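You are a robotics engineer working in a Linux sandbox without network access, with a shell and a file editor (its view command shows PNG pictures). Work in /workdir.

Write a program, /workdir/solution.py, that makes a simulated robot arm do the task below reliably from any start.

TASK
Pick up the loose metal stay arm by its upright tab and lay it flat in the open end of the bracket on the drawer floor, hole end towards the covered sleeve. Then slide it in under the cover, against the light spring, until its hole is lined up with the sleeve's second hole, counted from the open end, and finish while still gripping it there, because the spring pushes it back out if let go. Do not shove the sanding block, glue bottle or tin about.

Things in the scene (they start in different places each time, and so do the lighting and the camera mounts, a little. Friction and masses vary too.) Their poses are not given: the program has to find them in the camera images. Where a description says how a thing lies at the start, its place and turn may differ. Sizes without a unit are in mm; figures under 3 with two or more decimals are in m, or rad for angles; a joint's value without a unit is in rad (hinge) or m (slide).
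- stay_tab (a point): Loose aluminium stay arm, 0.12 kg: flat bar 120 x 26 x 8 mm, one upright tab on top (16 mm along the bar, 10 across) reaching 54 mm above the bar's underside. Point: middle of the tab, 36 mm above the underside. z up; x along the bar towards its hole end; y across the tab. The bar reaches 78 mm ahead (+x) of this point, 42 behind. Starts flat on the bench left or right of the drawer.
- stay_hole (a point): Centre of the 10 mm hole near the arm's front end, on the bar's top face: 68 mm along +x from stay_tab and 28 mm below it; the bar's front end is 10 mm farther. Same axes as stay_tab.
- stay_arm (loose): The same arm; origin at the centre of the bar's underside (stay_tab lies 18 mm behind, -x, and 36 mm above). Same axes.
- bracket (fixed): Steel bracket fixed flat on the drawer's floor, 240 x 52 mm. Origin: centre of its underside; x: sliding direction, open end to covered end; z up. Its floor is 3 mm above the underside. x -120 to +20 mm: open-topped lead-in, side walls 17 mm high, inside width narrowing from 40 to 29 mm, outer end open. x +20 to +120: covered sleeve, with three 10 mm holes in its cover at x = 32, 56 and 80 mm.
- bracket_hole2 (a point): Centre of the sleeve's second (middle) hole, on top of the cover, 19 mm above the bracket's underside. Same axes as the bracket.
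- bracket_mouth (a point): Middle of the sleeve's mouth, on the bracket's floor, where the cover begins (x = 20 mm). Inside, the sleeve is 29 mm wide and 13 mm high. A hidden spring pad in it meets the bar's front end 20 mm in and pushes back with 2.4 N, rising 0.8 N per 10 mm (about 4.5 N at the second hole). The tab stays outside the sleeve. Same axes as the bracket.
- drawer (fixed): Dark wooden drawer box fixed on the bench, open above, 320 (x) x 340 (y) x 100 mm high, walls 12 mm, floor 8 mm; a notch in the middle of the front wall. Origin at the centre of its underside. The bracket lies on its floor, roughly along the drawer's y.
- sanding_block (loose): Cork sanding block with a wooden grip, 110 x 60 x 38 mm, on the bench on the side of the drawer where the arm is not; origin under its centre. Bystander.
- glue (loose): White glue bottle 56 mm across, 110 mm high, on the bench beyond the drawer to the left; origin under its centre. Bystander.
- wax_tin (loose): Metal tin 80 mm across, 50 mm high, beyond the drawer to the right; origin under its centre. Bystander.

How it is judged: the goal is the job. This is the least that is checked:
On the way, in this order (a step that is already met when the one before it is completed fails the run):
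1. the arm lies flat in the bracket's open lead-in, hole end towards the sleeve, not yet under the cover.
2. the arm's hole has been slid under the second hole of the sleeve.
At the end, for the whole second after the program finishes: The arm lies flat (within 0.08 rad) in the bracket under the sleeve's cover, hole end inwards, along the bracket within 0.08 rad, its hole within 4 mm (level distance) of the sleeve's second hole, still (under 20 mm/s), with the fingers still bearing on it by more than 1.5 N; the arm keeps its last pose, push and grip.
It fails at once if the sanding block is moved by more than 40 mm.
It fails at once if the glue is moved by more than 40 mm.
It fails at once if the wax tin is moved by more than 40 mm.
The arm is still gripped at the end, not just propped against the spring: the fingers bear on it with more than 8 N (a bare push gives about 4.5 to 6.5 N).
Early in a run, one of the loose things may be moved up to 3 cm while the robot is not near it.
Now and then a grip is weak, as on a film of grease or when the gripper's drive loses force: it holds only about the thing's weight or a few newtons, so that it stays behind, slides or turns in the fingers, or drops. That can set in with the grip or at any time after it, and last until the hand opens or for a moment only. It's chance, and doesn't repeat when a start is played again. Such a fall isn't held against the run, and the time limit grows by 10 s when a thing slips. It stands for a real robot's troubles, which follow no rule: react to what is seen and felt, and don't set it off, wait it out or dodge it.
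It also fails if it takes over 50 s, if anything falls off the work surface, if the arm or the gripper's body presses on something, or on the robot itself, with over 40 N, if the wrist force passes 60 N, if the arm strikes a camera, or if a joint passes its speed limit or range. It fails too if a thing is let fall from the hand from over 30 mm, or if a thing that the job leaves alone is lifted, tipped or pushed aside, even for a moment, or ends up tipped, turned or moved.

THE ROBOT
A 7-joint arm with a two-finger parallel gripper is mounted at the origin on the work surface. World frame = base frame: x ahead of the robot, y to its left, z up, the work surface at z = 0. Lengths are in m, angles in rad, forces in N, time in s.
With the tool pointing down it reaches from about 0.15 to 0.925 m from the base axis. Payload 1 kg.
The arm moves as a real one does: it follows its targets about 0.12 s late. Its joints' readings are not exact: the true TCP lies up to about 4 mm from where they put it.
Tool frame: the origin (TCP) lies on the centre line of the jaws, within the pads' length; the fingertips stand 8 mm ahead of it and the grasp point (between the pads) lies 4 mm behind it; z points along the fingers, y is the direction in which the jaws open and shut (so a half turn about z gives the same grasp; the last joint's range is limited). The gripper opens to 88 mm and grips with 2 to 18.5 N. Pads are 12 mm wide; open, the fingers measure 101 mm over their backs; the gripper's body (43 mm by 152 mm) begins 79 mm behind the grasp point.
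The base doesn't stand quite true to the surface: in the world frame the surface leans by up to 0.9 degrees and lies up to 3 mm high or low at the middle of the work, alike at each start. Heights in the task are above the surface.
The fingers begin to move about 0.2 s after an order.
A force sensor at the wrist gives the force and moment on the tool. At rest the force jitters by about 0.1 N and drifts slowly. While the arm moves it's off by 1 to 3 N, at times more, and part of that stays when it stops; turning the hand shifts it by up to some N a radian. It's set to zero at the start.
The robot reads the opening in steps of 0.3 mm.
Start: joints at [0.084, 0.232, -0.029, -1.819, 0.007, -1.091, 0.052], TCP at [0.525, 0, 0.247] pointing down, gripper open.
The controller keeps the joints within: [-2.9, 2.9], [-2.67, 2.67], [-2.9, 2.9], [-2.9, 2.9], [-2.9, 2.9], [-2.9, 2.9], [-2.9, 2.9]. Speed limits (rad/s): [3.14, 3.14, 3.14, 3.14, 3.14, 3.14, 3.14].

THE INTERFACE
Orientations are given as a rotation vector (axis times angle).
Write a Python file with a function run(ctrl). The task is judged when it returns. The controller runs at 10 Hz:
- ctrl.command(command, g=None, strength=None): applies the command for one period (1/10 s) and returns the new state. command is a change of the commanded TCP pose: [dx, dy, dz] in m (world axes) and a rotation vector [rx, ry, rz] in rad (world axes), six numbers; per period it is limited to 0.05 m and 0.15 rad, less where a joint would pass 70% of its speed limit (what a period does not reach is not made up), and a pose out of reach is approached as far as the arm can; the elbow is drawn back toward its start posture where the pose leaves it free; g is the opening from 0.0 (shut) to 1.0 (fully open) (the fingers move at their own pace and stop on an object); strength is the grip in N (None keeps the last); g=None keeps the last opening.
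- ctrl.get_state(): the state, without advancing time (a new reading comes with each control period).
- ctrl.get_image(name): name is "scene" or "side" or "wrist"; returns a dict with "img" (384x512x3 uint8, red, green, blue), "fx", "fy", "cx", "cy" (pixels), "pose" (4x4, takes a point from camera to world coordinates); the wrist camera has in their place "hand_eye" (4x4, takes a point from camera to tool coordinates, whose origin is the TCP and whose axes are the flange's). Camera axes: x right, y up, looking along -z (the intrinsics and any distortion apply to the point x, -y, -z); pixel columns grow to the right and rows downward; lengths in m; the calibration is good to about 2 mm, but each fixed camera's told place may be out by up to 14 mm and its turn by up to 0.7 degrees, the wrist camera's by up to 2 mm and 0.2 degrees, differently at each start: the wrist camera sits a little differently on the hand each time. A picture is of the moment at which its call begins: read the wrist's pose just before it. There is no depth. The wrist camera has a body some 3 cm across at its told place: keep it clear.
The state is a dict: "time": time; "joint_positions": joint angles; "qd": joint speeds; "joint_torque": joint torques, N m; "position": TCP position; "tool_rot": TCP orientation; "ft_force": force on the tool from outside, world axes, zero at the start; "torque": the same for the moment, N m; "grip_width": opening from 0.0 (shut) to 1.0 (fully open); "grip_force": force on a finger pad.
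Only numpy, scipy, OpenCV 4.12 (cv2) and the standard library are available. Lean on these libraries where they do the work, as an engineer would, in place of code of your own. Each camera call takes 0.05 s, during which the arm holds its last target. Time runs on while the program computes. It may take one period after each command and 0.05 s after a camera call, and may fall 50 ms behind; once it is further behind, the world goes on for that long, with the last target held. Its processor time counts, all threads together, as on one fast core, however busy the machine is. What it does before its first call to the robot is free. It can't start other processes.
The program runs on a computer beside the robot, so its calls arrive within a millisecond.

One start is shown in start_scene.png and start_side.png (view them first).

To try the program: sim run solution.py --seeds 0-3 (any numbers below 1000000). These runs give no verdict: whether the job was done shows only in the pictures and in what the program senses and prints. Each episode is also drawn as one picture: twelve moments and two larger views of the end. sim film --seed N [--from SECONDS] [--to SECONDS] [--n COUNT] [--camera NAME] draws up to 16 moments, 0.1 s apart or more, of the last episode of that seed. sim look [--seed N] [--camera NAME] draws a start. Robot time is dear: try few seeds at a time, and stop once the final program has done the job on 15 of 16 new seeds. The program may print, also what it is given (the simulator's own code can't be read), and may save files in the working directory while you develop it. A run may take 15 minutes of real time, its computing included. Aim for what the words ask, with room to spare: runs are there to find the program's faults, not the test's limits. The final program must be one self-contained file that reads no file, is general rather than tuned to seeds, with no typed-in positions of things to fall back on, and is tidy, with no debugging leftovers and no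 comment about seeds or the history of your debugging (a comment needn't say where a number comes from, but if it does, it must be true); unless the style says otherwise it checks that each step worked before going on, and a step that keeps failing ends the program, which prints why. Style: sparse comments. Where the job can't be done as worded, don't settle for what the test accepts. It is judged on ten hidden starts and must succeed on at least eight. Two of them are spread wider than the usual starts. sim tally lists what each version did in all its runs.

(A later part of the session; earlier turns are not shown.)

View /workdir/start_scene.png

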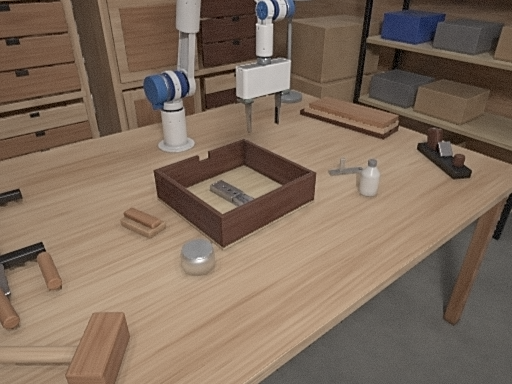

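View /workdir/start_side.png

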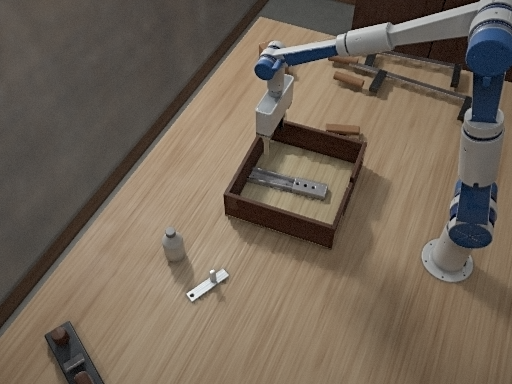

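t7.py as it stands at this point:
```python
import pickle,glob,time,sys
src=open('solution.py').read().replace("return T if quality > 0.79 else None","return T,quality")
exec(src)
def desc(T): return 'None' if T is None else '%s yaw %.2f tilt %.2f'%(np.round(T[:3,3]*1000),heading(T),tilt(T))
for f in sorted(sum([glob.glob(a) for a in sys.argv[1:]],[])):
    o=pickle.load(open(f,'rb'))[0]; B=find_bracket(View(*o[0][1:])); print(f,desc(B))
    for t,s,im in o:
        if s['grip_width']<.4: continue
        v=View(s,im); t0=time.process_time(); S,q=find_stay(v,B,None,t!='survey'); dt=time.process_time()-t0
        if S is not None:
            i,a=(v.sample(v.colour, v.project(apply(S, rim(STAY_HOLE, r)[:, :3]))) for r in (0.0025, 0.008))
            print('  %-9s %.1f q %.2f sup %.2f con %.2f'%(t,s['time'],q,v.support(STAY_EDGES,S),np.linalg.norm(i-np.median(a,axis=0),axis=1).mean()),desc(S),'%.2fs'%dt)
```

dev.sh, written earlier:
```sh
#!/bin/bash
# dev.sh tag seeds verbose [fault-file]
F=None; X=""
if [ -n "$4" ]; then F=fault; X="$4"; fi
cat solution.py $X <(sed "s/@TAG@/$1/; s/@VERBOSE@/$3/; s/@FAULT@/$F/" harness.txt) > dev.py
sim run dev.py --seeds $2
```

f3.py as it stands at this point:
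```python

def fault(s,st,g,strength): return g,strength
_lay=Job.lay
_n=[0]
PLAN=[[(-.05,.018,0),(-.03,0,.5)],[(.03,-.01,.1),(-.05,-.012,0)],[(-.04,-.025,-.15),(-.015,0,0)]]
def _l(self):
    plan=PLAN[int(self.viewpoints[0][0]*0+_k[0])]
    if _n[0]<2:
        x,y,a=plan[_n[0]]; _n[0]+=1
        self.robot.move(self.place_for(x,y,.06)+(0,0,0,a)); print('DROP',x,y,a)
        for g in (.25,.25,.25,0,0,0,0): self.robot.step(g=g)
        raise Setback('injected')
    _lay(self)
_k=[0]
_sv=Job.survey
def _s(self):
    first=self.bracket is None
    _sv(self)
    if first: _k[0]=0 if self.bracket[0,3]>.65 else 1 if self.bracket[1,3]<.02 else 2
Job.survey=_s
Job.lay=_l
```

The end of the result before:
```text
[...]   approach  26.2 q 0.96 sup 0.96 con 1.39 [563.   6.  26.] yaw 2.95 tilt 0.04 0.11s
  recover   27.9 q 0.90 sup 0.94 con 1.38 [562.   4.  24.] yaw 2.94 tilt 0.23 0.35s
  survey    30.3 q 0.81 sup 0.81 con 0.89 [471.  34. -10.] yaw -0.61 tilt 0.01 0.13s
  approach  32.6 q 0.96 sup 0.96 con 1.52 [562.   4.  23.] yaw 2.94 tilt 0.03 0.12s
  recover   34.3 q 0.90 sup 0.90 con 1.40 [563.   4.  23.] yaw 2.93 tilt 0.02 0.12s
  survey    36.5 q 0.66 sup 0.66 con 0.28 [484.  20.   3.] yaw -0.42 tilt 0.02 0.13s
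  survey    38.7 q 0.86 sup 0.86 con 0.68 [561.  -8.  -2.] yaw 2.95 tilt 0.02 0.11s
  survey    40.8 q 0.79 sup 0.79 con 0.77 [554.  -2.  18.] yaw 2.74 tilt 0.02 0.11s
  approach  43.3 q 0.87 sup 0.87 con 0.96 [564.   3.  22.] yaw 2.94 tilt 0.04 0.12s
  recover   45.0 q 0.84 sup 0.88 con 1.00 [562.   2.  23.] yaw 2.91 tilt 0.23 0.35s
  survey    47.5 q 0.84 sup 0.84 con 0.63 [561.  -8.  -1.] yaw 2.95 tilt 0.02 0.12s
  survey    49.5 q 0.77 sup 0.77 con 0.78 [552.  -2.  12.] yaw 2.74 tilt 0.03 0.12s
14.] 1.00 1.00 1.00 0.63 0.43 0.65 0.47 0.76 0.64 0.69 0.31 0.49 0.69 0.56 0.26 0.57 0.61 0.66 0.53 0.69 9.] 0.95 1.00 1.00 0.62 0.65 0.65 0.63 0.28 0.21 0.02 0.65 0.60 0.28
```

```bash
cd /workdir; cat > f4.py <<'E'

def fault(s,st,g,strength):
    m=s.mem
    job=sys._getframe(2)
    while job and not isinstance(job.f_locals.get('self'),Job): job=job.f_back
    job=job.f_locals['self']
    if g is not None and g>0.1: m['weak']=False
    if job.laid_in and not m.get('n'):
        if apply(np.linalg.inv(job.bracket),st['position'])[0]>-.016:
            m['weak']=True; m['n']=1; print('INJECT',st['time'])
    return g,(2.0 if m.get('weak') else strength)
E
./dev.sh h 7-8 1 f4.py | cut -c1-210; sed -i 's/(-.05,-.012,0)/(-.054,-.005,0)/' f3.py; ./dev.sh i 5 0 f3.py
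```

```text
seed 7: ran (30.28 s, 0.33 s of it while the program computed)
  peaks (forces smoothed over 0.04 s; joint_speed as a share of its limit): {'wrist_N': 5.5, 'joint_speed': 0.54}
  printed:
    data/h_64076.pkl
    6.7 pick held [  0.2 -18.1  33. ] B [618.1 -45.9  10.5] yaw 3.103 tilt 0.001 rel [ 144.4 -386.2   -6.8] yaw -1.633 tilt 0.028 F [-0.  -0.1  0.5] w 16.0 g 18.0 [1.0, 0.6, 0.95, 0.94]
    7.5 pick held [  0.2 -18.   32.9] B [618.1 -45.9  10.5] yaw 3.103 tilt 0.001 rel [ 144.1 -386.3    8.3] yaw -1.633 tilt 0.027 F [-0.  -0.1 -1.2] w 16.0 g 18.0 [0.95]
    8.5 carry held [  0.2 -18.   32.9] B [618.1 -45.9  10.5] yaw 3.103 tilt 0.001 rel [ 144.3 -386.1  127.1] yaw -1.633 tilt 0.027 F [ 0.1 -0.1 -1.3] w 16.0 g 18.0 [0.93]
    10.9 carry held [  0.2 -18.   32.9] B [618.1 -45.9  10.5] yaw 3.103 tilt 0.001 rel [-54.2   0.3 127.7] yaw -0.000 tilt 0.027 F [-0.6  0.2 -1.3] w 16.0 g 18.0 [0.96]
    11.9 in_bracket held [  0.2 -18.   32.9] B [620.6 -46.6  10.8] yaw 3.104 tilt 0.003 rel [-54.2  -0.2  43.9] yaw -0.001 tilt 0.026 F [-0.5  0.3 -1.1] w 16.0 g 18.0 [0.95, 1.0, 0.96, 0.98]
    12.6 in_bracket held [  0.2 -18.   32.9] B [620.6 -46.7  10.8] yaw 3.104 tilt 0.003 rel [-54.1  -0.1  24.6] yaw 0.000 tilt 0.026 F [-0.5  0.2 -1.3] w 16.0 g 18.0 [0.83, 0.97, 0.96]
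    14.9 in_bracket held [  0.2 -18.   32.9] B [620.7 -46.7  10.9] yaw 3.103 tilt 0.003 rel [-54.3  -0.1   3.3] yaw 0.001 tilt 0.026 F [ 0.  -0.1  2.1] w 16.0 g 18.0 [0.67, 1.0, 0.99]
    16.0 in_bracket held [  0.2 -18.   32.9] B [620.8 -47.   11.1] yaw 3.102 tilt 0.003 rel [-27.5  -0.3   3.2] yaw 0.001 tilt 0.027 F [-0.2  0.3  1.1] w 16.0 g 18.0 [1.0, 0.98, 0.99]
    INJECT 17.05
    Attempt 1 at 17.2 s: the grip gave way
    21.7 pick held [ -0.1 -17.5  34.5] B [620.8 -47.   11.1] yaw 3.102 tilt 0.003 rel [-55.4  -0.5   3.6] yaw 0.003 tilt 0.013 F [-0.5  0.1  0.4] w 16.0 g 18.0 [0.55, 0.58, 1.0, 0.98]
    22.4 pick held [  0.1 -17.5  34.3] B [620.8 -47.   11.1] yaw 3.102 tilt 0.003 rel [-54.9  -0.7  18.3] yaw 0.002 tilt 0.008 F [-0.6  0.1 -1.1] w 16.0 g 18.0 [0.96]
    23.2 in_bracket held [  0.1 -17.5  34.3] B [620.7 -46.5  11. ] yaw 3.104 tilt 0.003 rel [-55.1  -0.2  44.3] yaw -0.000 tilt 0.010 F [-0.7  0.2 -1. ] w 16.0 g 18.0 [1.0, 0.94, 0.99]
    23.8 in_bracket held [  0.1 -17.5  34.3] B [620.7 -46.6  10.9] yaw 3.103 tilt 0.004 rel [-54.2  -0.   24.6] yaw 0.001 tilt 0.008 F [-0.7  0.2 -1.1] w 16.0 g 18.0 [0.88, 0.9, 0.96]
    26.2 in_bracket held [  0.1 -17.5  34.3] B [620.7 -46.6  10.9] yaw 3.103 tilt 0.004 rel [-54.7   0.1   3.9] yaw 0.000 tilt 0.009 F [0.1 0.  3.1] w 16.0 g 18.0 [0.67, 0.98, 0.96]
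    27.2 in_bracket held [  0.1 -17.5  34.3] B [620.8 -46.9  11. ] yaw 3.103 tilt 0.004 rel [-27.1  -0.6   3.9] yaw 0.000 tilt 0.007 F [-0.3  0.1 -0. ] w 16.0 g 18.0 [1.0, 1.0, 0.95]
    28.5 in_bracket held [  0.1 -17.5  34.3] B [620.9 -47.2  11.3] yaw 3.105 tilt 0.004 rel [ 4.9 -0.4  4.5] yaw -0.001 tilt 0.009 F [ 3.7  0.3 -0.7] w 16.0 g 18.0 [1.0, 0.91, 0.93]
    28.9 in_bracket held [  0.1 -17.5  34.3] B [620.9 -47.2  11.4] yaw 3.105 tilt 0.004 rel [ 6.6 -0.2  4.1] yaw -0.001 tilt 0.007 F [ 4.   0.7 -0.6] w 16.0 g 18.0 [1.0, 0.92, 0.9]
    Done: the holes are 0.7 mm apart, grip 18 N
seed 8: ran (29.25 s, 0.35 s of it while the program computed)
  peaks (forces smoothed over 0.04 s; joint_speed as a share of its limit): {'wrist_N': 7.06, 'joint_speed': 0.26}
  printed:
    data/h_9880.pkl
    6.9 pick held [ -0.8 -18.   33.3] B [512.   23.2  11.7] yaw -3.059 tilt 0.001 rel [ 96.8 353.6 -10.2] yaw -1.774 tilt 0.019 F [-0.1  0.2  0.6] w 16.0 g 18.0 [0.71, 0.61, 0.95, 0.99]
    7.7 pick held [ -0.9 -18.   33.4] B [512.   23.2  11.7] yaw -3.059 tilt 0.001 rel [ 96.9 353.6   5.1] yaw -1.775 tilt 0.018 F [-0.   0.3 -0.9] w 16.0 g 18.0 [0.98]
    8.8 carry held [ -0.9 -18.   33.4] B [512.   23.2  11.7] yaw -3.059 tilt 0.001 rel [ 96.8 353.4 125.5] yaw -1.775 tilt 0.018 F [-0.   0.2 -0.9] w 16.0 g 18.0 [0.99]
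    11.2 carry held [ -0.9 -18.   33.4] B [512.   23.2  11.7] yaw -3.059 tilt 0.001 rel [-54.1  -0.2 125.8] yaw 0.000 tilt 0.019 F [ 1.4  0.5 -1.1] w 16.0 g 18.0 [0.98]
    12.2 in_bracket held [ -0.9 -18.   33.4] B [513.8  22.4  11. ] yaw -3.067 tilt 0.004 rel [-53.7   0.1  43.9] yaw -0.000 tilt 0.017 F [ 1.5  0.6 -1. ] w 16.0 g 18.0 [1.0, 1.0, 1.0, 0.95]
    12.9 in_bracket held [ -0.9 -18.   33.4] B [513.7  22.3  10.9] yaw -3.068 tilt 0.004 rel [-54.1   0.   24.6] yaw 0.000 tilt 0.017 F [ 1.7  0.4 -1. ] w 16.0 g 18.0 [0.85, 0.98, 0.97]
    14.4 in_bracket held [ -0.9 -18.   33.4] B [513.9  22.3  11. ] yaw -3.068 tilt 0.004 rel [-54.2  -0.    3.7] yaw 0.001 tilt 0.017 F [1.  0.4 2.2] w 16.0 g 18.0 [0.67, 1.0, 0.97]
    15.5 in_bracket held [ -0.9 -18.   33.4] B [513.8  21.7  10.9] yaw -3.070 tilt 0.005 rel [-28.2  -0.7   3.8] yaw 0.002 tilt 0.017 F [2.  0.6 2.3] w 16.0 g 18.0 [0.98, 0.97, 0.95]
    INJECT 16.525
    Attempt 1 at 16.7 s: the grip gave way
    21.3 pick held [ -0.5 -17.6  34.6] B [513.8  21.7  10.9] yaw -3.070 tilt 0.005 rel [-55.1  -0.2   3.5] yaw 0.000 tilt 0.013 F [1.2 0.6 0.9] w 16.0 g 18.0 [0.56, 0.65, 0.99, 1.0]
    22.1 pick held [ -0.2 -17.8  34.4] B [513.8  21.7  10.9] yaw -3.070 tilt 0.005 rel [-54.7  -0.5  18.2] yaw -0.003 tilt 0.007 F [ 1.5  0.3 -1. ] w 16.0 g 18.0 [0.96]
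    22.7 in_bracket held [ -0.2 -17.8  34.4] B [513.8  22.3  10.8] yaw -3.067 tilt 0.005 rel [-55.5   0.6  44.6] yaw -0.003 tilt 0.009 F [ 1.5  0.4 -1.2] w 16.0 g 18.0 [1.0, 1.0, 0.96]
    23.4 in_bracket held [ -0.2 -17.8  34.4] B [513.8  22.3  10.8] yaw -3.066 tilt 0.005 rel [-54.1   0.7  24.6] yaw -0.002 tilt 0.007 F [ 1.5  0.5 -1.1] w 16.0 g 18.0 [0.88, 1.0, 0.95]
    25.6 in_bracket held [ -0.2 -17.8  34.4] B [513.9  22.3  10.9] yaw -3.068 tilt 0.005 rel [-54.2  -0.    3.6] yaw 0.001 tilt 0.007 F [2.2 0.6 2.5] w 16.0 g 18.0 [0.67, 1.0, 0.99]
    26.6 in_bracket held [ -0.2 -17.8  34.4] B [513.8  21.8  10.9] yaw -3.070 tilt 0.005 rel [-28.2  -0.5   4.5] yaw 0.002 tilt 0.007 F [ 1.7  0.5 -1.1] w 16.0 g 18.0 [1.0, 0.97, 0.98]
    27.9 in_bracket held [ -0.2 -17.8  34.4] B [513.9  21.3  10.9] yaw -3.069 tilt 0.006 rel [ 5.2 -0.5  4.9] yaw -0.000 tilt 0.008 F [ 6.   0.6 -0.1] w 16.0 g 18.0 [0.96, 0.96, 0.94]
    Done: the holes are 0.9 mm apart, grip 18 N
seed 7 drawn, picture: /workdir/pics/film_20_7.png
seed 8 drawn, picture: /workdir/pics/film_20_8.png
2 run
seed 5: ran (42.66 s, 1.01 s of it while the program computed)
  peaks (forces smoothed over 0.04 s; joint_speed as a share of its limit): {'wrist_N': 11.55, 'joint_speed': 0.26}
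  printed:
    data/i_82007.pkl
    DROP 0.03 -0.01 0.1
    Attempt 1 at 13.7 s: injected
    Attempt 2 at 19.5 s: the stay arm has slipped in the fingers
    DROP -0.054 -0.005 0
    Attempt 3 at 28.6 s: injected
    Done: the holes are 0.8 mm apart, grip 18 N
seed 5 drawn, picture: /workdir/pics/film_21_5.png
1 run
```

```bash
cd /workdir; cat > t9.py <<'E'
from solution import *
import pickle,glob,sys
I=[]
for f in sorted(sum([glob.glob(a) for a in sys.argv[1:]],[])):
    o=pickle.load(open(f,'rb'))[0]; B=find_bracket(View(*o[0][1:]))
    for t,s,im in o:
        if t in('carry','in_bracket'):
            v=View(s,im)
            if np.linalg.norm(s['position'][:2]-B[:2,3])>.1: continue
            B=v.fit(SLEEVE_RIMS,B,KNOWN_BRACKET_FREEDOM,(6,3))[0]; B=v.fit(BRACKET_EDGES[v.in_frame(v.project(apply(B,BRACKET_EDGES[:,:3])))],B,BRACKET_FREEDOM if t=='carry' else KNOWN_BRACKET_FREEDOM,(2.5,1.5))[0]
    c=v.project(apply(B,(.056,0,.019))).astype(int); x,y=c-20
    i=cv2.resize(np.clip(im['img'][y:y+40,x:x+40,::-1]*(140/np.median(im['img'][y:y+40,x:x+40])),0,255).astype(np.uint8),None,fx=9,fy=9,interpolation=cv2.INTER_CUBIC)
    for p in v.project(apply(B,rim((.056,0,.011),.005,24)[:,:3])): cv2.circle(i,tuple(np.round((p-(x,y)+.5)*9-.5).astype(int)),2,(0,255,0),-1)
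    cv2.putText(i,f[5:],(5,20),0,.6,(0,0,255),2); I.append(i)
while len(I)%4: I.append(I[0]*0)
cv2.imwrite('m.png',np.vstack([np.hstack(I[k:k+4]) for k in range(0,len(I),4)]))
E
python3 t9.py 'data/[hib]_*' data/d_75366.pkl data/d_87130.pkl; cat solution.py
```

View /workdir/m.png

```text
"""Pick up the stay arm by its tab, lay it in the bracket and slide it to the second hole.

The jaws close on the tab's front and back faces. The wrist camera then sees the bar from
the side, together with the sleeve, and the push against the spring needs no friction.
"""
import itertools

import cv2
import numpy as np
from scipy.optimize import least_squares

# Stay arm, in its own frame
BAR_HALF_LENGTH, BAR_HALF_WIDTH, BAR_TOP = 0.060, 0.013, 0.008
TAB_X, TAB_LENGTH, TAB_TOP = -0.018, 0.016, 0.054
STAY_HOLE = np.array([0.050, 0.0, BAR_TOP])
HOLE_RADIUS = 0.0053  # to the outside of the bevel

# Bracket, in its own frame
BRACKET_FLOOR, COVER_TOP, COVER_HALF_WIDTH = 0.003, 0.019, 0.0235
MOUTH_X, END_X = 0.020, 0.120
SLEEVE_HOLES_X = (0.032, 0.056, 0.080)
SCREWS_X, SCREW_RADIUS = (-0.108, -0.002), 0.002
DRAWER_FLOOR = 0.008

GRIP_HEIGHT = 0.033  # TCP above the bar's underside
GRIP_FORCE, WEAK_FORCE = 18.0, 11.0
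FULL_OPENING, APPROACH_OPENING = 0.088, 0.044
CLEAR_HEIGHT = 0.17  # TCP height at which the held bar clears the drawer and the bottle
LOOK_HEIGHT = 0.075  # TCP above the bar's underside for a close look
LAY_X = -0.054  # the bar's centre in the bracket when it is laid in
GOAL_X = SLEEVE_HOLES_X[1] - STAY_HOLE[0]
STIFFNESS = 6000  # of the arm, upwards, N/m
HAND_ROW = 330  # the gripper's body fills the wrist picture below this row
ATTEMPTS = 6
SURVEY_OFFSETS = ((0.03, 0, 0.22), (0.03, 0.25, 0.14), (0.03, -0.25, 0.14),
                  (-0.12, -0.2, 0.14), (-0.12, 0.2, 0.14), (0.15, 0, 0.14))

# How far a fit may stray from its first guess: x, y, z, roll, pitch, yaw
BRACKET_FREEDOM = np.array([0.01, 0.01, 0.004, 0.004, 0.004, 0.1])
KNOWN_BRACKET_FREEDOM = np.array([0.003, 0.003, 0.0003, 0.001, 0.001, 0.004])
RESTING_FREEDOM = np.array([0.01, 0.01, 0.008, 0.02, 0.02, 0.1])
LEANING_FREEDOM = np.array([0.01, 0.01, 0.01, 0.2, 0.1, 0.1])
HELD_FREEDOM = np.array([0.002, 0.004, 0.004, 0.06, 0.01, 0.02])


class Setback(Exception):
    """A step didn't work; the arm is to be put down and picked up afresh."""


class GiveUp(Exception):
    """The job can't be finished."""


def wrap(angle):
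    return (angle + np.pi) % (2 * np.pi) - np.pi


def pose(position, rotvec=(0, 0, 0)):
    T = np.eye(4)
    T[:3, :3] = cv2.Rodrigues(np.array(rotvec, float))[0]
    T[:3, 3] = position
    return T


def apply(T, points):
    return np.asarray(points) @ T[:3, :3].T + T[:3, 3]


def heading(T):
    return np.arctan2(T[1, 0], T[0, 0])


def tilt(T):
    return np.arccos(np.clip(T[2, 2], -1, 1))


# Edge models: one row per sample, holding its point and the edge's direction there.

def line(start, end, count):
    along = np.subtract(end, start)
    points = start + np.outer((np.arange(count) + 0.5) / count, along)
    return np.c_[points, np.tile(along / np.linalg.norm(along), (count, 1))]


def rim(centre, radius=HOLE_RADIUS, count=16):
    a = np.linspace(0, 2 * np.pi, count, endpoint=False)
    c, s = np.cos(a), np.sin(a)
    return np.c_[centre + radius * np.c_[c, s, 0 * a], -s, c, 0 * a]


def stay_edges():
    x, y, z = BAR_HALF_LENGTH, BAR_HALF_WIDTH, BAR_TOP
    parts = [rim(STAY_HOLE)]
    for s in (1, -1):
        parts += [line((0, s * y, z), (x, s * y, z), 12),
                  line((-x, s * y, z), (-0.036, s * y, z), 6),
                  line((s * x, -0.011, z), (s * x, 0.011, z), 10),
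                  line((TAB_X - 0.006, s * 0.004, TAB_TOP), (TAB_X + 0.006, s * 0.004, TAB_TOP), 4)]
    return np.vstack(parts)


def bracket_edges():
    y, z = COVER_HALF_WIDTH, COVER_TOP
    parts = [SLEEVE_RIMS, line((-END_X, -0.012, BRACKET_FLOOR), (-END_X, 0.012, BRACKET_FLOOR), 8)]
    parts += [rim((x, 0, BRACKET_FLOOR), SCREW_RADIUS, 8) for x in SCREWS_X]
    parts += [line((MOUTH_X, s * y, z), (END_X, s * y, z), 16) for s in (1, -1)]
    parts += [line((x, -y, z), (x, y, z), 8) for x in (MOUTH_X, END_X)]
    return np.vstack(parts)


SLEEVE_RIMS = np.vstack([rim((x, 0, COVER_TOP)) for x in SLEEVE_HOLES_X])
STAY_EDGES, BRACKET_EDGES = stay_edges(), bracket_edges()
BAR_FACE = np.array([(x, y, BAR_TOP) for x in (-0.052, -0.042, 0.004, 0.016, 0.028, 0.038)
                     for y in (-0.007, 0, 0.007)])
BAR_REAR = np.array([(-0.0575, y, BAR_TOP) for y in (-0.007, 0, 0.007)])


class View:
    """A wrist picture, with the camera's pose at the moment it was taken."""

    def __init__(self, state, shot):
        self.tool = pose(state["position"], state["tool_rot"])
        self.camera = self.tool @ shot["hand_eye"] @ np.diag([1.0, -1, -1, 1])
        self.to_camera = np.linalg.inv(self.camera)
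        self.focal = np.array([shot["fx"], shot["fy"]])
        self.centre = np.array([shot["cx"], shot["cy"]])
        r, g, b = cv2.split(cv2.GaussianBlur(shot["img"].astype(np.float32), (0, 0), 0.7))
        grey = (r + g + b) / 3
        self.colour = cv2.merge([grey, 2 * (r - b)]) / float(np.median(grey[::4, ::4]))
        # Wood fills most of the picture and is much redder than metal.
        redness = (r - b) / (r + b + 10)
        wood = max(float(np.median(redness[::4, ::4])), 0.1)
        self.metal = np.clip((0.8 - redness / wood) / 0.35, 0, 1)

    def project(self, points):
        q = apply(self.to_camera, points)
        return q[..., :2] / q[..., 2:] * self.focal + self.centre

    def on_level(self, pixels, z):
        rays = np.c_[(pixels - self.centre) / self.focal, np.ones(len(pixels))] @ self.camera[:3, :3].T
        return self.camera[:3, 3] + rays * ((z - self.camera[2, 3]) / rays[:, 2:])

    def in_frame(self, pixels):
        return np.all((pixels > 4) & (pixels < np.array(self.metal.shape[::-1]) - 5), axis=1)

    @staticmethod
    def sample(image, pixels):
        grid = pixels.reshape(-1, pixels.shape[-2], 2).astype(np.float32)
        values = cv2.remap(image, grid, None, cv2.INTER_LINEAR, borderMode=cv2.BORDER_REPLICATE)
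        return values.reshape(pixels.shape[:-1] + image.shape[2:])

    def metal_share(self, points):
        return self.sample(self.metal, self.project(points)).mean(axis=-1)

    def holes(self, z, count=12):
        """Spots of a hole's size that differ from an even ring of metal round them."""
        radius = HOLE_RADIUS * self.focal[0] / (self.camera[2, 3] - z)
        span = np.arange(-int(2 * radius), int(2 * radius) + 1)
        r = np.hypot(*np.meshgrid(span, span)) / radius
        disc, ring = (k / k.sum() for k in (1.0 * (r < 0.75), 1.0 * (abs(r - 1.6) < 0.25)))
        around = cv2.filter2D(self.colour, -1, ring)
        spread = (cv2.filter2D(self.colour ** 2, -1, ring) - around ** 2).sum(axis=2)
        contrast = ((cv2.filter2D(self.colour, -1, disc) - around) ** 2).sum(axis=2)
        score = np.sqrt(contrast / (spread + 0.01)) * cv2.filter2D(self.metal, -1, ring) ** 2
        rows, cols = np.nonzero((score == cv2.dilate(score, np.ones(r.shape, np.uint8))) & (score > 0.5))
        best = np.argsort(-score[rows, cols])[:count]
        return self.on_level(np.c_[cols, rows][best], z)

    def edges_near(self, model, T, reach):
        """For each model sample: the picture's edge within reach pixels, its normal and strength."""
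        pixels = self.project(apply(T, model[:, :3]))
        along = self.project(apply(T, model[:, :3] + 1e-3 * model[:, 3:])) - pixels
        normals = along[:, ::-1] * (1, -1) / np.linalg.norm(along, axis=1, keepdims=True)
        steps = np.arange(-reach - 1, reach + 1.01, 0.5)
        profile = self.sample(self.colour, pixels[:, None] + steps[:, None] * normals[:, None])
        slope = np.linalg.norm(profile[:, 2:] - profile[:, :-2], axis=2)
        left, middle, right = slope[:, :-2], slope[:, 1:-1], slope[:, 2:]
        steps = steps[2:-2]
        peaks = middle * (middle >= left) * (middle > right)
        pick = np.arange(len(model)), np.argmax(peaks * np.exp(-(steps / reach) ** 2), axis=1)
        bend = np.maximum(2 * middle[pick] - left[pick] - right[pick], 1e-6)
        offset = steps[pick[1]] + np.clip(0.25 * (right[pick] - left[pick]) / bend, -0.25, 0.25)
        strength = self.in_frame(pixels) * np.clip(peaks[pick] / 0.06, 0, 1)
        return pixels + offset[:, None] * normals, normals, strength

    def support(self, model, T, reach=1.0):
        return self.edges_near(model, T, reach)[2].mean()

    def fit(self, model, start, freedom, reaches=(5, 3, 1.5)):
        """Pose that lays the model on the picture's edges; freedom is the start's error per axis."""
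        def moved(u):
            return start @ pose(u[:3] * freedom[:3], u[3:] * freedom[3:])

        def misfit(u, targets, normals, weights, scale):
            gap = ((self.project(apply(moved(u), model[:, :3])) - targets) * normals).sum(axis=1) / scale
            return np.r_[weights * gap / np.sqrt(1 + 0.25 * gap ** 2), u]

        u = np.zeros(6)
        for reach in reaches:
            found = self.edges_near(model, moved(u), reach)
            u = least_squares(misfit, u, args=(*found, 0.4 * reach), method="lm", xtol=1e-3, ftol=1e-3).x
        return moved(u), self.support(model, moved(u))


def find_bracket(view):
    """Look for three evenly spaced holes with the lead-in's metal in line with them."""
    holes = view.holes(DRAWER_FLOOR + COVER_TOP)
    span = SLEEVE_HOLES_X[2] - SLEEVE_HOLES_X[0]
    lead_in = np.array([(x, 0, BRACKET_FLOOR) for x in np.linspace(-0.08, 0, 9)])
    for first, third in itertools.permutations(holes, 2):
        middle, along = (first + third) / 2, third - first
        if abs(np.linalg.norm(along) - span) > 0.006 or np.linalg.norm(holes - middle, axis=1).min() > 0.004:
            continue
        T = pose(middle, (0, 0, np.arctan2(along[1], along[0]))) @ pose((-SLEEVE_HOLES_X[1], 0, -COVER_TOP))
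        if view.metal_share(apply(T, lead_in)) > 0.7:
            T, support = view.fit(BRACKET_EDGES, T, BRACKET_FREEDOM, (3, 2, 1.5))
            if support > 0.65:
                return T
    return None


def within_work(point, bracket):
    return 0.24 < np.linalg.norm(point[:2]) < 0.9 and point[0] > 0.15 and np.linalg.norm(point - bracket[:3, 3]) < 0.7


def stay_quality(view, T):
    """How well that pose explains the picture: edges all round, a real hole, metal to the end."""
    inside, around = (view.sample(view.colour, view.project(apply(T, rim(STAY_HOLE, radius)[:, :3])))
                      for radius in (0.0025, 0.008))
    contrast = np.linalg.norm(inside - np.median(around, axis=0), axis=1).mean()
    return (view.support(STAY_EDGES, T) * min(contrast / 0.2, 1)
            * min(view.metal_share(apply(T, BAR_FACE)) / 0.7, 1)
            * min(0.9 + 0.15 * view.metal_share(apply(T, BAR_REAR)), 1))


def find_stay(view, bracket, expected=None, leaning=False):
    """Try every heading about each hole in view; if allowed, leaning poses too."""
    def best_of(guesses, count):
        return sorted(guesses, key=lambda T: -view.support(STAY_EDGES, T, 2.0))[:count]

    def raised(T, up):
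        ray = view.camera[:3, 3] - apply(T, STAY_HOLE)
        return pose(up * ray / ray[2]) @ T

    def refined(guesses, freedom, handicap=0.0):
        fits = [view.fit(STAY_EDGES, T, freedom, (4, 2.5, 1.5))[0] for T in guesses]
        return [(stay_quality(view, T) - handicap, T) for T in fits]

    turns = np.array([pose((0, 0, 0), (0, 0, a)) @ pose(-STAY_HOLE) for a in np.radians(range(0, 360, 4))])
    faces = np.array([apply(T, BAR_FACE) for T in turns])
    flat = []
    for hole in view.holes(BAR_TOP + DRAWER_FLOOR / 2):
        if within_work(hole, bracket) and view.project(hole)[1] < HAND_ROW:
            flat += best_of([pose(hole) @ turn for turn in turns[view.metal_share(hole + faces) > 0.7]], 3)
    guesses = [raised(T, up) for T in best_of(flat, 3) for up in (-0.006, 0.006)]
    found = refined(guesses + ([] if expected is None else [expected]), RESTING_FREEDOM)

    if leaning and not any(quality > 0.86 for quality, _ in found):
        leans = [pose(STAY_HOLE, (0, pitch, 0)) @ pose((0, 0, 0), (roll, 0, 0)) @ pose(-STAY_HOLE)
                 for roll in (-0.5, -0.25, 0, 0.25, 0.5) for pitch in (-0.2, 0, 0.2)]
        guesses = [best_of([raised(T, up) @ lean for up in (0.008, 0.019, 0.03) for lean in leans], 1)[0]
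                   for T in flat]
        found += refined(best_of(guesses, 6), LEANING_FREEDOM, handicap=0.04)
    quality, T = max(found, key=lambda entry: entry[0], default=(0, None))
    return T if quality > 0.79 else None


class Robot:
    """Moves the hand, always pointing down; a place is (x, y, z, yaw)."""

    def __init__(self, ctrl):
        self.ctrl = ctrl
        self.state = ctrl.get_state()
        self.target = self.place

    @property
    def place(self):
        return np.r_[self.state["position"], heading(pose((0, 0, 0), self.state["tool_rot"]))]

    @property
    def force(self):
        return np.array(self.state["ft_force"])

    @property
    def opening(self):
        return self.state["grip_width"] * FULL_OPENING

    def step(self, change=(0, 0, 0, 0), **grip):
        self.target = self.target + change
        self.state = self.ctrl.command([*change[:3], 0, 0, change[3]], **grip)

    def force_guard(self, limit):
        free = self.force
        return lambda: np.linalg.norm(self.force - free) > limit

    def settle(self):
        for period in range(8):
            before = self.place
            self.step()
            if period > 0 and np.all(np.abs(self.place - before) < (0.0004, 0.0004, 0.0004, 0.003)):
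                break

    def move(self, goal, speed=0.28, stop=None, settle=True):
        """Go smoothly to the goal; False if stop() came true on the way."""
        change = np.asarray(goal) - self.target
        periods = int(max(np.linalg.norm(change[:3]) / (0.1 * speed), abs(change[3]) / 0.09)) + 2
        for share in -np.diff(np.cos(np.linspace(0, np.pi, periods + 1))) / 2:
            self.step(share * change)
            if stop and stop():
                return False
        if settle:
            self.settle()
        return not (stop and stop())

    def travel(self, goal, stop=None):
        """A move through free space, making up whatever the controller cut short."""
        for _ in range(3):
            if not self.move(goal, stop=stop):
                return False
            if np.all(np.abs(self.place - goal) < (0.005, 0.005, 0.005, 0.03)):
                return True
            self.target = self.place
        raise GiveUp(f"the hand can't reach {np.round(goal, 3)}")

    def rise(self, z, **options):
        return self.move([*self.target[:2], z, self.target[3]], **options)

    def touch_down(self, lowest, speed, force):
        """Sink until the upward force on the hand passes that, or to the lowest height."""
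        while self.target[2] > lowest + 1e-6:
            self.step((0, 0, max(-0.1 * speed, lowest - self.target[2]), 0))
            if self.force[2] > force:
                self.step((0, 0, 0.1 * speed, 0))
                return

    def ease_off(self, force):
        """Rise until the upward force on the hand is down to about that."""
        for _ in range(3):
            self.settle()
            if self.force[2] < force + 1:
                break
            self.step((0, 0, (self.force[2] - force) / STIFFNESS, 0))

    def set_fingers(self, opening):
        for period in range(20):
            before = self.opening
            self.step(g=opening / FULL_OPENING, strength=GRIP_FORCE)
            if period > 3 and abs(self.opening - before) < 0.0005:
                break

    def look(self):
        self.state = self.ctrl.get_state()
        return View(self.state, self.ctrl.get_image("wrist"))


class Job:
    def __init__(self, ctrl):
        self.robot = Robot(ctrl)
        self.viewpoints = [self.robot.place + (*offset, 0) for offset in SURVEY_OFFSETS]
        self.bracket = None
        self.stay = None  # last seen pose of the stay arm
        self.held = None  # its pose in the tool frame
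        self.as_gripped = None
        self.pick_place = None
        self.laid_in = False
        self.disturbed = False  # it has been handled, so it may not be lying flat

    def survey(self):
        """Find the bracket and the stay arm from high above."""
        robot = self.robot
        robot.step(g=APPROACH_OPENING / FULL_OPENING)
        for viewpoint in self.viewpoints:
            robot.travel(viewpoint)
            view = robot.look()
            if self.bracket is None:
                self.bracket = find_bracket(view)
            if self.bracket is not None:
                self.stay = find_stay(view, self.bracket)
                if self.stay is not None:
                    return
        raise GiveUp(f"can't find the {'bracket' if self.bracket is None else 'stay arm'}")

    def grip_place(self, height=GRIP_HEIGHT):
        """Where the hand grips the tab, turned so as to turn least from here to the bracket."""
        robot = self.robot
        tab = apply(self.stay, (TAB_X, 0, GRIP_HEIGHT))

        def effort(side):
            at_stay, at_bracket = wrap(heading(self.stay) + side), wrap(heading(self.bracket) + side)
            near_limit = abs(at_stay - np.arctan2(tab[1], tab[0])) > 2.3 or abs(at_stay) > 2.8
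            return 10 * near_limit + 1.5 * abs(at_stay - robot.target[3]) + abs(at_bracket - at_stay)

        yaw = wrap(heading(self.stay) + min((np.pi / 2, -np.pi / 2), key=effort))
        return np.array([tab[0], tab[1], tab[2] + height - GRIP_HEIGHT, yaw])

    def approach(self):
        """Bring the open fingers above the tab, looking afresh on the way."""
        robot = self.robot
        if self.stay is None:
            self.survey()
        goal = self.grip_place()
        if np.linalg.norm(goal[:2] - robot.place[:2]) > 0.015 or abs(goal[3] - robot.place[3]) > 0.3:
            if robot.place[2] < CLEAR_HEIGHT - 0.02:
                robot.rise(CLEAR_HEIGHT, settle=False)
            robot.travel([*goal[:2], CLEAR_HEIGHT - 0.02, goal[3]])
            self.stay = find_stay(robot.look(), self.bracket, self.stay, self.disturbed)
            if self.stay is None:
                self.viewpoints.append(self.viewpoints.pop(0))
                raise Setback("the stay arm isn't where it was seen")
            goal = self.grip_place()
            robot.move([*goal[:2], robot.target[2], goal[3]], settle=False)
        if robot.place[2] > self.grip_place(LOOK_HEIGHT + 0.015)[2]:
            if not robot.move(self.grip_place(LOOK_HEIGHT), 0.15, robot.force_guard(6)):
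                raise Setback("the hand met something above the stay arm")
            closer = find_stay(robot.look(), self.bracket, self.stay)
            if closer is not None and np.allclose(closer[:3, 3], self.stay[:3, 3], atol=0.035):
                self.stay = closer
        robot.move(self.grip_place(LOOK_HEIGHT - 0.005), settle=False)

    def pick(self):
        robot = self.robot
        self.pick_place = self.grip_place()
        if not robot.move(self.pick_place, 0.06, robot.force_guard(6)):
            raise Setback("the fingers met something on the way to the tab")
        robot.set_fingers(0)
        self.disturbed = True
        view = robot.look()
        self.held = np.linalg.inv(view.tool) @ self.stay
        self.held[1, 3] -= apply(self.held, (TAB_X, 0, GRIP_HEIGHT))[1]  # the jaws centre the tab
        self.as_gripped = self.held
        self.check_grip(view, 0.01, measure=True)
        self.as_gripped = self.held
        robot.rise(robot.target[2] + 0.015, speed=0.06)
        self.check_grip(robot.look(), 0.003, measure=True)

    def grip_lost(self):
        return abs(self.robot.opening - TAB_LENGTH) > 0.004

    def grip_failing(self):
        return self.grip_lost() or self.robot.state["grip_force"] < WEAK_FORCE

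    def check_grip(self, view, allowed_slip, measure=False):
        """Check how the stay arm sits in the fingers.

        Edges are faint against the bracket, so unless told to measure, keep the known pose
        if the picture doesn't clearly speak against it.
        """
        if self.grip_lost():
            raise Setback("the tab isn't between the fingers")
        if self.grip_failing():
            raise Setback("the grip is weak")
        guess, edges = view.tool @ self.held, STAY_EDGES
        if self.laid_in:
            edges = edges[apply(np.linalg.inv(self.bracket) @ guess, edges[:, :3])[:, 0] < MOUTH_X - 0.004]
        stay, support = view.fit(edges, guess, HELD_FREEDOM)
        unmoved = view.support(edges, guess, 1.5)
        if not measure and unmoved > support - 0.12:
            stay, support = guess, unmoved
        held = np.linalg.inv(view.tool) @ stay
        slip = np.linalg.norm(held[:3, 3] - self.as_gripped[:3, 3])
        if support < 0.55 or slip > allowed_slip or tilt(stay) > 0.08:
            raise Setback("the stay arm has slipped in the fingers")
        self.stay, self.held = stay, held

    def check_bracket(self, view, freedom=KNOWN_BRACKET_FREEDOM):
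        bracket, _ = view.fit(SLEEVE_RIMS, self.bracket, KNOWN_BRACKET_FREEDOM, (6, 3))
        points = apply(bracket, BRACKET_EDGES[:, :3])
        pixels, stay = view.project(points), view.tool @ self.held
        bar_top = stay[2, 3] + BAR_TOP
        x, y, _ = apply(np.linalg.inv(stay), view.on_level(pixels, bar_top)).T
        hidden = (points[:, 2] < bar_top) & (abs(x) < BAR_HALF_LENGTH + 0.003) & (abs(y) < BAR_HALF_WIDTH + 0.005)
        bracket, support = view.fit(BRACKET_EDGES[view.in_frame(pixels) & ~hidden], bracket, freedom, (2.5, 2, 1.5))
        if support < 0.45:
            raise Setback("the sleeve can't be made out")
        self.bracket = bracket

    def place_for(self, x, y=0.0, lift=0.0):
        """The hand's place that puts the held bar's centre there in the bracket's frame."""
        yaw = wrap(heading(self.bracket) - heading(pose((0, 0, 0), (np.pi, 0, 0)) @ self.held))
        hand = pose((0, 0, 0), (0, 0, yaw)) @ pose((0, 0, 0), (np.pi, 0, 0))
        return np.r_[apply(self.bracket, (x, y, BRACKET_FLOOR + lift)) - apply(hand, self.held[:3, 3]), yaw]

    def in_bracket(self):
        """Look at both parts; the stay arm's pose in the bracket's frame."""
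        view = self.robot.look()
        self.check_bracket(view)
        self.check_grip(view, 0.009)
        return np.linalg.inv(self.bracket) @ self.stay

    def near_bracket(self):
        x, y, _ = apply(np.linalg.inv(self.bracket), self.robot.place[:3])
        return abs(x) < 0.11 and abs(y) < 0.09

    def carry(self):
        robot = self.robot
        if self.near_bracket():
            robot.rise(self.place_for(LAY_X, lift=0.04)[2], settle=False)
        else:
            robot.rise(CLEAR_HEIGHT, speed=0.2, stop=self.grip_failing)
            self.check_grip(robot.look(), 0.003)
            goal = self.place_for(LAY_X)
            goal[2] = CLEAR_HEIGHT
            robot.travel(goal, self.grip_lost)
            view = robot.look()
            self.check_grip(view, 0.009)
            nearer = find_bracket(view)
            if nearer is not None and np.allclose(nearer[:3, 3], self.bracket[:3, 3], atol=0.012):
                self.bracket = nearer
            self.check_bracket(view, BRACKET_FREEDOM)
        robot.move(self.place_for(LAY_X, lift=0.04), 0.2, self.grip_lost)
        self.in_bracket()

    def lay(self):
        robot = self.robot
        for _ in range(3):
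            robot.move(self.place_for(LAY_X, lift=0.021), 0.1)
            for _ in range(4):
                bar = self.in_bracket()
                if abs(apply(bar, STAY_HOLE)[1]) < 0.0007 and abs(heading(bar)) < 0.012:
                    break
                robot.move(robot.target + self.place_for(LAY_X, lift=0.021) - robot.place)
            floor, free = self.place_for(LAY_X)[2], robot.force[2]
            if robot.rise(floor + 0.003, speed=0.03, stop=robot.force_guard(3), settle=False):
                robot.touch_down(floor - 0.004, 0.01, free + 2)
            robot.ease_off(free + 2.5)
            bar = self.in_bracket()
            if abs(bar[2, 3] - BRACKET_FLOOR) < 0.004 and tilt(bar) < 0.06:
                self.laid_in = True
                return
        raise Setback("the bar won't lie flat in the lead-in")

    def shift_to(self, x, speed, stop=None):
        """Slide the laid bar along the bracket's centre line, keeping its height."""
        robot = self.robot
        goal = self.place_for(x)
        bar = np.linalg.inv(self.bracket) @ self.stay
        change = self.bracket[:3, :3] @ (x - bar[0, 3], -bar[1, 3], 0)
        return robot.move(robot.target + (*change[:2], 0, goal[3] - robot.place[3]), speed, stop)

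    def slide(self):
        overloaded = self.robot.force_guard(14)

        def push_to(x):
            if not self.shift_to(x, 0.04, lambda: self.grip_failing() or overloaded()):
                raise Setback("the bar jammed" if overloaded() else "the grip gave way")
            return self.in_bracket()

        push_to(MOUTH_X + 0.012 - BAR_HALF_LENGTH)
        for tolerance in (0.001, 0.001, 0.001, 0.0015, 0.002, 0.002):
            bar = push_to(GOAL_X)
            miss = apply(bar, STAY_HOLE)[:2] - (SLEEVE_HOLES_X[1], 0)
            if abs(miss[0]) < tolerance and abs(miss[1]) < 0.0025 and abs(heading(bar)) < 0.05:
                return miss
        raise Setback("the holes won't line up")

    def put_down(self):
        """Bring the stay arm to where it rests with the spring slack."""
        robot = self.robot
        if self.laid_in:
            robot.move([*self.place_for(LAY_X)[:2], *robot.target[2:]], 0.08, robot.force_guard(25))
            return
        spot = self.pick_place
        if np.linalg.norm(robot.place[:2] - spot[:2]) > 0.02 or self.near_bracket():
            side = np.copysign(0.07, apply(np.linalg.inv(self.bracket), spot[:3])[1])
            spot = self.place_for(-0.01, side, -BRACKET_FLOOR)
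            if robot.target[2] < spot[2] + 0.045:
                robot.rise(spot[2] + 0.05, settle=False)
            robot.move([*spot[:2], robot.target[2], spot[3]], settle=False)
        if robot.target[2] > spot[2] + 0.028:
            robot.rise(spot[2] + 0.028, speed=0.15)
        robot.touch_down(spot[2] - 0.001, 0.03, robot.force[2] + 3.5)
        robot.settle()

    def recover(self):
        """Put the stay arm down if it's still in the hand, let go and look for it."""
        robot = self.robot
        robot.settle()
        expected, heights = None, [CLEAR_HEIGHT + 0.02]
        if self.held is not None and robot.opening > 0.006:
            self.put_down()
            expected = pose(robot.state["position"], robot.state["tool_rot"]) @ self.held
            heights.insert(0, expected[2, 3] + LOOK_HEIGHT)
        robot.set_fingers(APPROACH_OPENING)
        self.held, self.laid_in = None, False
        for height in heights:
            robot.rise(height)
            self.stay = find_stay(robot.look(), self.bracket, expected, self.disturbed)
            if self.stay is not None:
                return

    def run(self):
        for attempt in range(1, ATTEMPTS + 1):
            try:
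                self.approach()
                self.pick()
                self.carry()
                self.lay()
                miss = self.slide()
                print(f"Done: the holes are {1000 * np.linalg.norm(miss):.1f} mm apart, "
                      f"grip {self.robot.state['grip_force']:.0f} N")
                return
            except Setback as setback:
                print(f"Attempt {attempt} at {self.robot.state['time']:.1f} s: {setback}")
                self.recover()
        raise GiveUp(f"{ATTEMPTS} attempts failed")


def run(ctrl):
    try:
        Job(ctrl).run()
    except GiveUp as reason:
        print(f"Stopped: {reason}")
```

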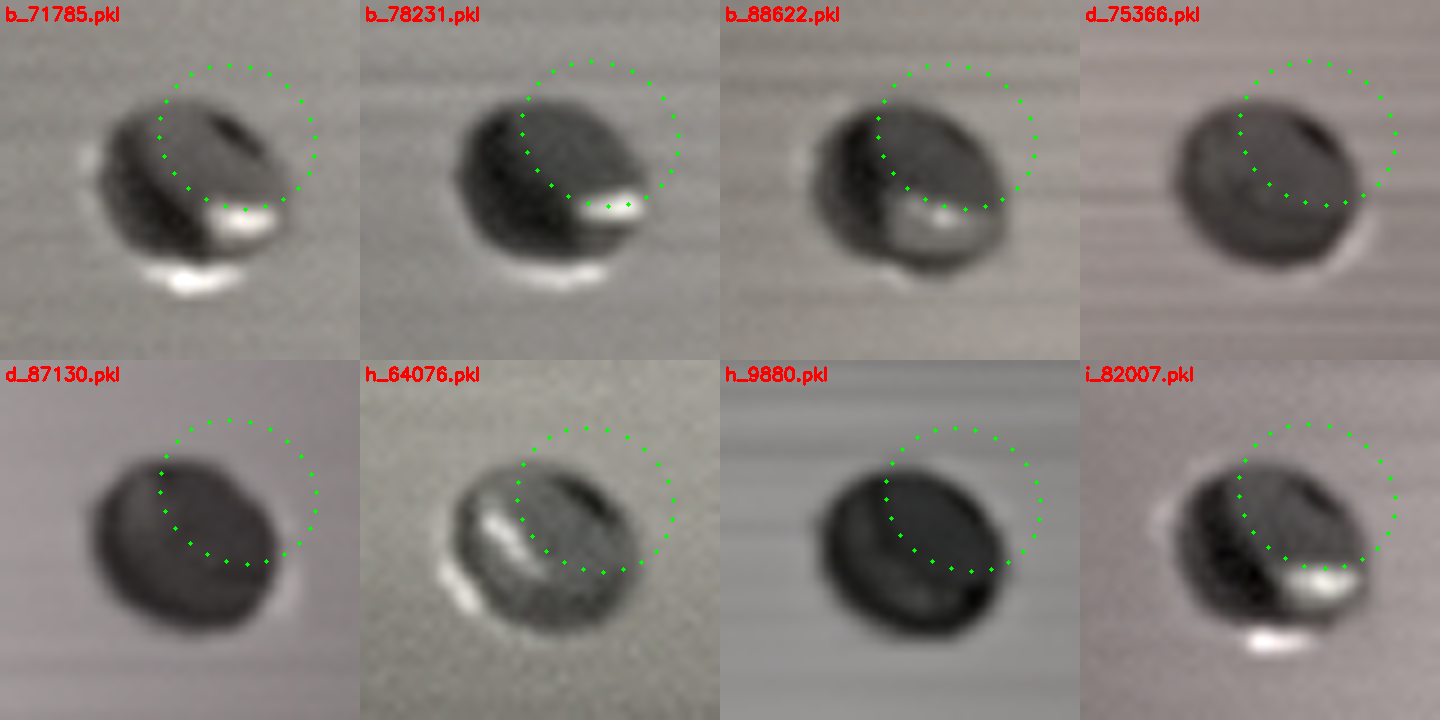

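```bash
cd /workdir; python3 - <<'E'
s=open('solution.py').read()
def rep(a,b):
    global s
    assert s.count(a)==1,a
    s=s.replace(a,b)
def between(a,b,new):
    global s
    i=s.index(a); j=s.index(b,i); s=s[:i]+new+s[j:]
rep('the arm is to be put down','the stay arm is to be put down')
between('        for viewpoint in self.viewpoints:','    def grip_place','''        unsearched = []
        for viewpoint in self.viewpoints:
            robot.travel(viewpoint)
            unsearched.append(robot.look())
            if self.bracket is None:
                self.bracket = find_bracket(unsearched[-1])
            while self.bracket is not None and unsearched:
                self.stay = find_stay(unsearched.pop(), self.bracket)
                if self.stay is not None:
                    return
        raise GiveUp("can't find the bracket" if self.bracket is None else "can't find the stay arm with its tab up")

''')
rep('''> 2.3 or abs(at_stay) > 2.8
''','''> 2.3 or max(abs(at_stay), abs(at_bracket)) > 2.6
''')
rep('''        self.check_bracket(view)
        self.check_grip(view, 0.009)
''','''        self.check_grip(view, SMALL_SLIP)
        self.check_bracket(view)
''')
rep("self.check_grip(view, 0.009)","self.check_grip(view, SMALL_SLIP)")
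s=s.replace("self.check_grip(robot.look(), 0.003","self.check_grip(robot.look(), NO_SLIP")
rep("self.check_grip(view, 0.01, measure","self.check_grip(view, SMALL_SLIP, measure")
rep("STIFFNESS =","NO_SLIP, SMALL_SLIP = 0.003, 0.009\nSTIFFNESS =")
rep('''        yaw = wrap(heading(self.bracket) - heading(pose((0, 0, 0), (np.pi, 0, 0)) @ self.held))
        hand = pose((0, 0, 0), (0, 0, yaw)) @ pose((0, 0, 0), (np.pi, 0, 0))
        return np.r_[apply(self.bracket, (x, y, BRACKET_FLOOR + lift)) - apply(hand, self.held[:3, 3]), yaw]
''','''        hanging = turn(np.pi, 0, 0) @ self.held
        yaw = wrap(heading(self.bracket) - heading(hanging))
        centre = apply(self.bracket, (x, y, BRACKET_FLOOR + lift))
        return np.r_[centre - apply(turn(0, 0, yaw), hanging[:3, 3]), yaw]
''')
rep('''def apply(T''','''def turn(*rotvec):
    return pose((0, 0, 0), rotvec)


def apply(T''')
rep("pose((0, 0, 0), (0, 0, a))","turn(0, 0, a)")
rep("pose((0, 0, 0), (roll, 0, 0))","turn(roll, 0, 0)")
rep('pose((0, 0, 0), self.state["tool_rot"])','turn(*self.state["tool_rot"])')
rep("[pose(hole) @ turn for turn in turns[","[pose(hole) @ T for T in turns[")
between('    def shift_to','        push_to(MOUTH_X','''    def slide(self):
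        robot = self.robot
        overloaded = robot.force_guard(14)

        def push_to(x):
            now = apply(np.linalg.inv(self.bracket), self.stay[:3, 3])
            shift = self.bracket[:3, :3] @ (x - now[0], -now[1], 0)
            goal = robot.target + (*shift[:2], 0, self.place_for(x)[3] - robot.place[3])
            if not robot.move(goal, 0.04, lambda: self.grip_failing() or overloaded()):
                raise Setback("the bar jammed" if overloaded() else "the grip gave way")
            return self.in_bracket()

''')
rep('''    return 0.24 < np.linalg.norm(point[:2]) < 0.9 and point[0] > 0.15 and np.linalg.norm(point - bracket[:3, 3]) < 0.7
''','''    reachable = 0.24 < np.linalg.norm(point[:2]) < 0.9 and point[0] > 0.1
    return reachable and np.linalg.norm(point - bracket[:3, 3]) < 0.8
''')
rep("# Bracket, in its own frame","# Bracket, in its own frame (cover width and screws measured from pictures)")
open('solution.py','w').write(s)
E
awk 'length>120' solution.py; OMP_NUM_THREADS=1 python3 t7.py data/b_78231.pkl; sim run solution.py --seeds 100-103
```

```text
data/b_78231.pkl [627. -83.  12.] yaw -2.98 tilt 0.00
  survey    1.4 q 0.98 sup 0.98 con 0.50 [591. 336.  14.] yaw 1.65 tilt 0.04 0.06s
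  pick      3.6 q 1.00 sup 1.00 con 0.83 [609. 329.   4.] yaw 1.65 tilt 0.00 0.10s
  pick      4.8 q 0.95 sup 0.95 con 1.25 [610. 329.   5.] yaw 1.65 tilt 0.01 0.11s
seed 100: ran (18.7 s, 0.2 s of it while the program computed)
  peaks (forces smoothed over 0.04 s; joint_speed as a share of its limit): {'wrist_N': 4.99, 'joint_speed': 0.26}
  printed:
    Done: the holes are 1.0 mm apart, grip 18 N
seed 101: ran (27.1 s, 0.35 s of it while the program computed)
  peaks (forces smoothed over 0.04 s; joint_speed as a share of its limit): {'wrist_N': 5.41, 'joint_speed': 0.39}
  printed:
    Attempt 1 at 10.8 s: the stay arm has slipped in the fingers
    Done: the holes are 1.0 mm apart, grip 18 N
seed 102: ran (19.43 s, 0.28 s of it while the program computed)
  peaks (forces smoothed over 0.04 s; joint_speed as a share of its limit): {'wrist_N': 5.38, 'joint_speed': 0.44}
  printed:
    Done: the holes are 1.0 mm apart, grip 18 N
seed 103: ran (18.02 s, 0.12 s of it while the program computed)
  peaks (forces smoothed over 0.04 s; joint_speed as a share of its limit): {'wrist_N': 4.46, 'joint_speed': 0.56}
  printed:
    Done: the holes are 1.0 mm apart, grip 18 N
seed 100 drawn, picture: /workdir/pics/film_25_100.png
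seed 101 drawn, picture: /workdir/pics/film_25_101.png
seed 102 drawn, picture: /workdir/pics/film_25_102.png
seed 103 drawn, picture: /workdir/pics/film_25_103.png
4 run
```

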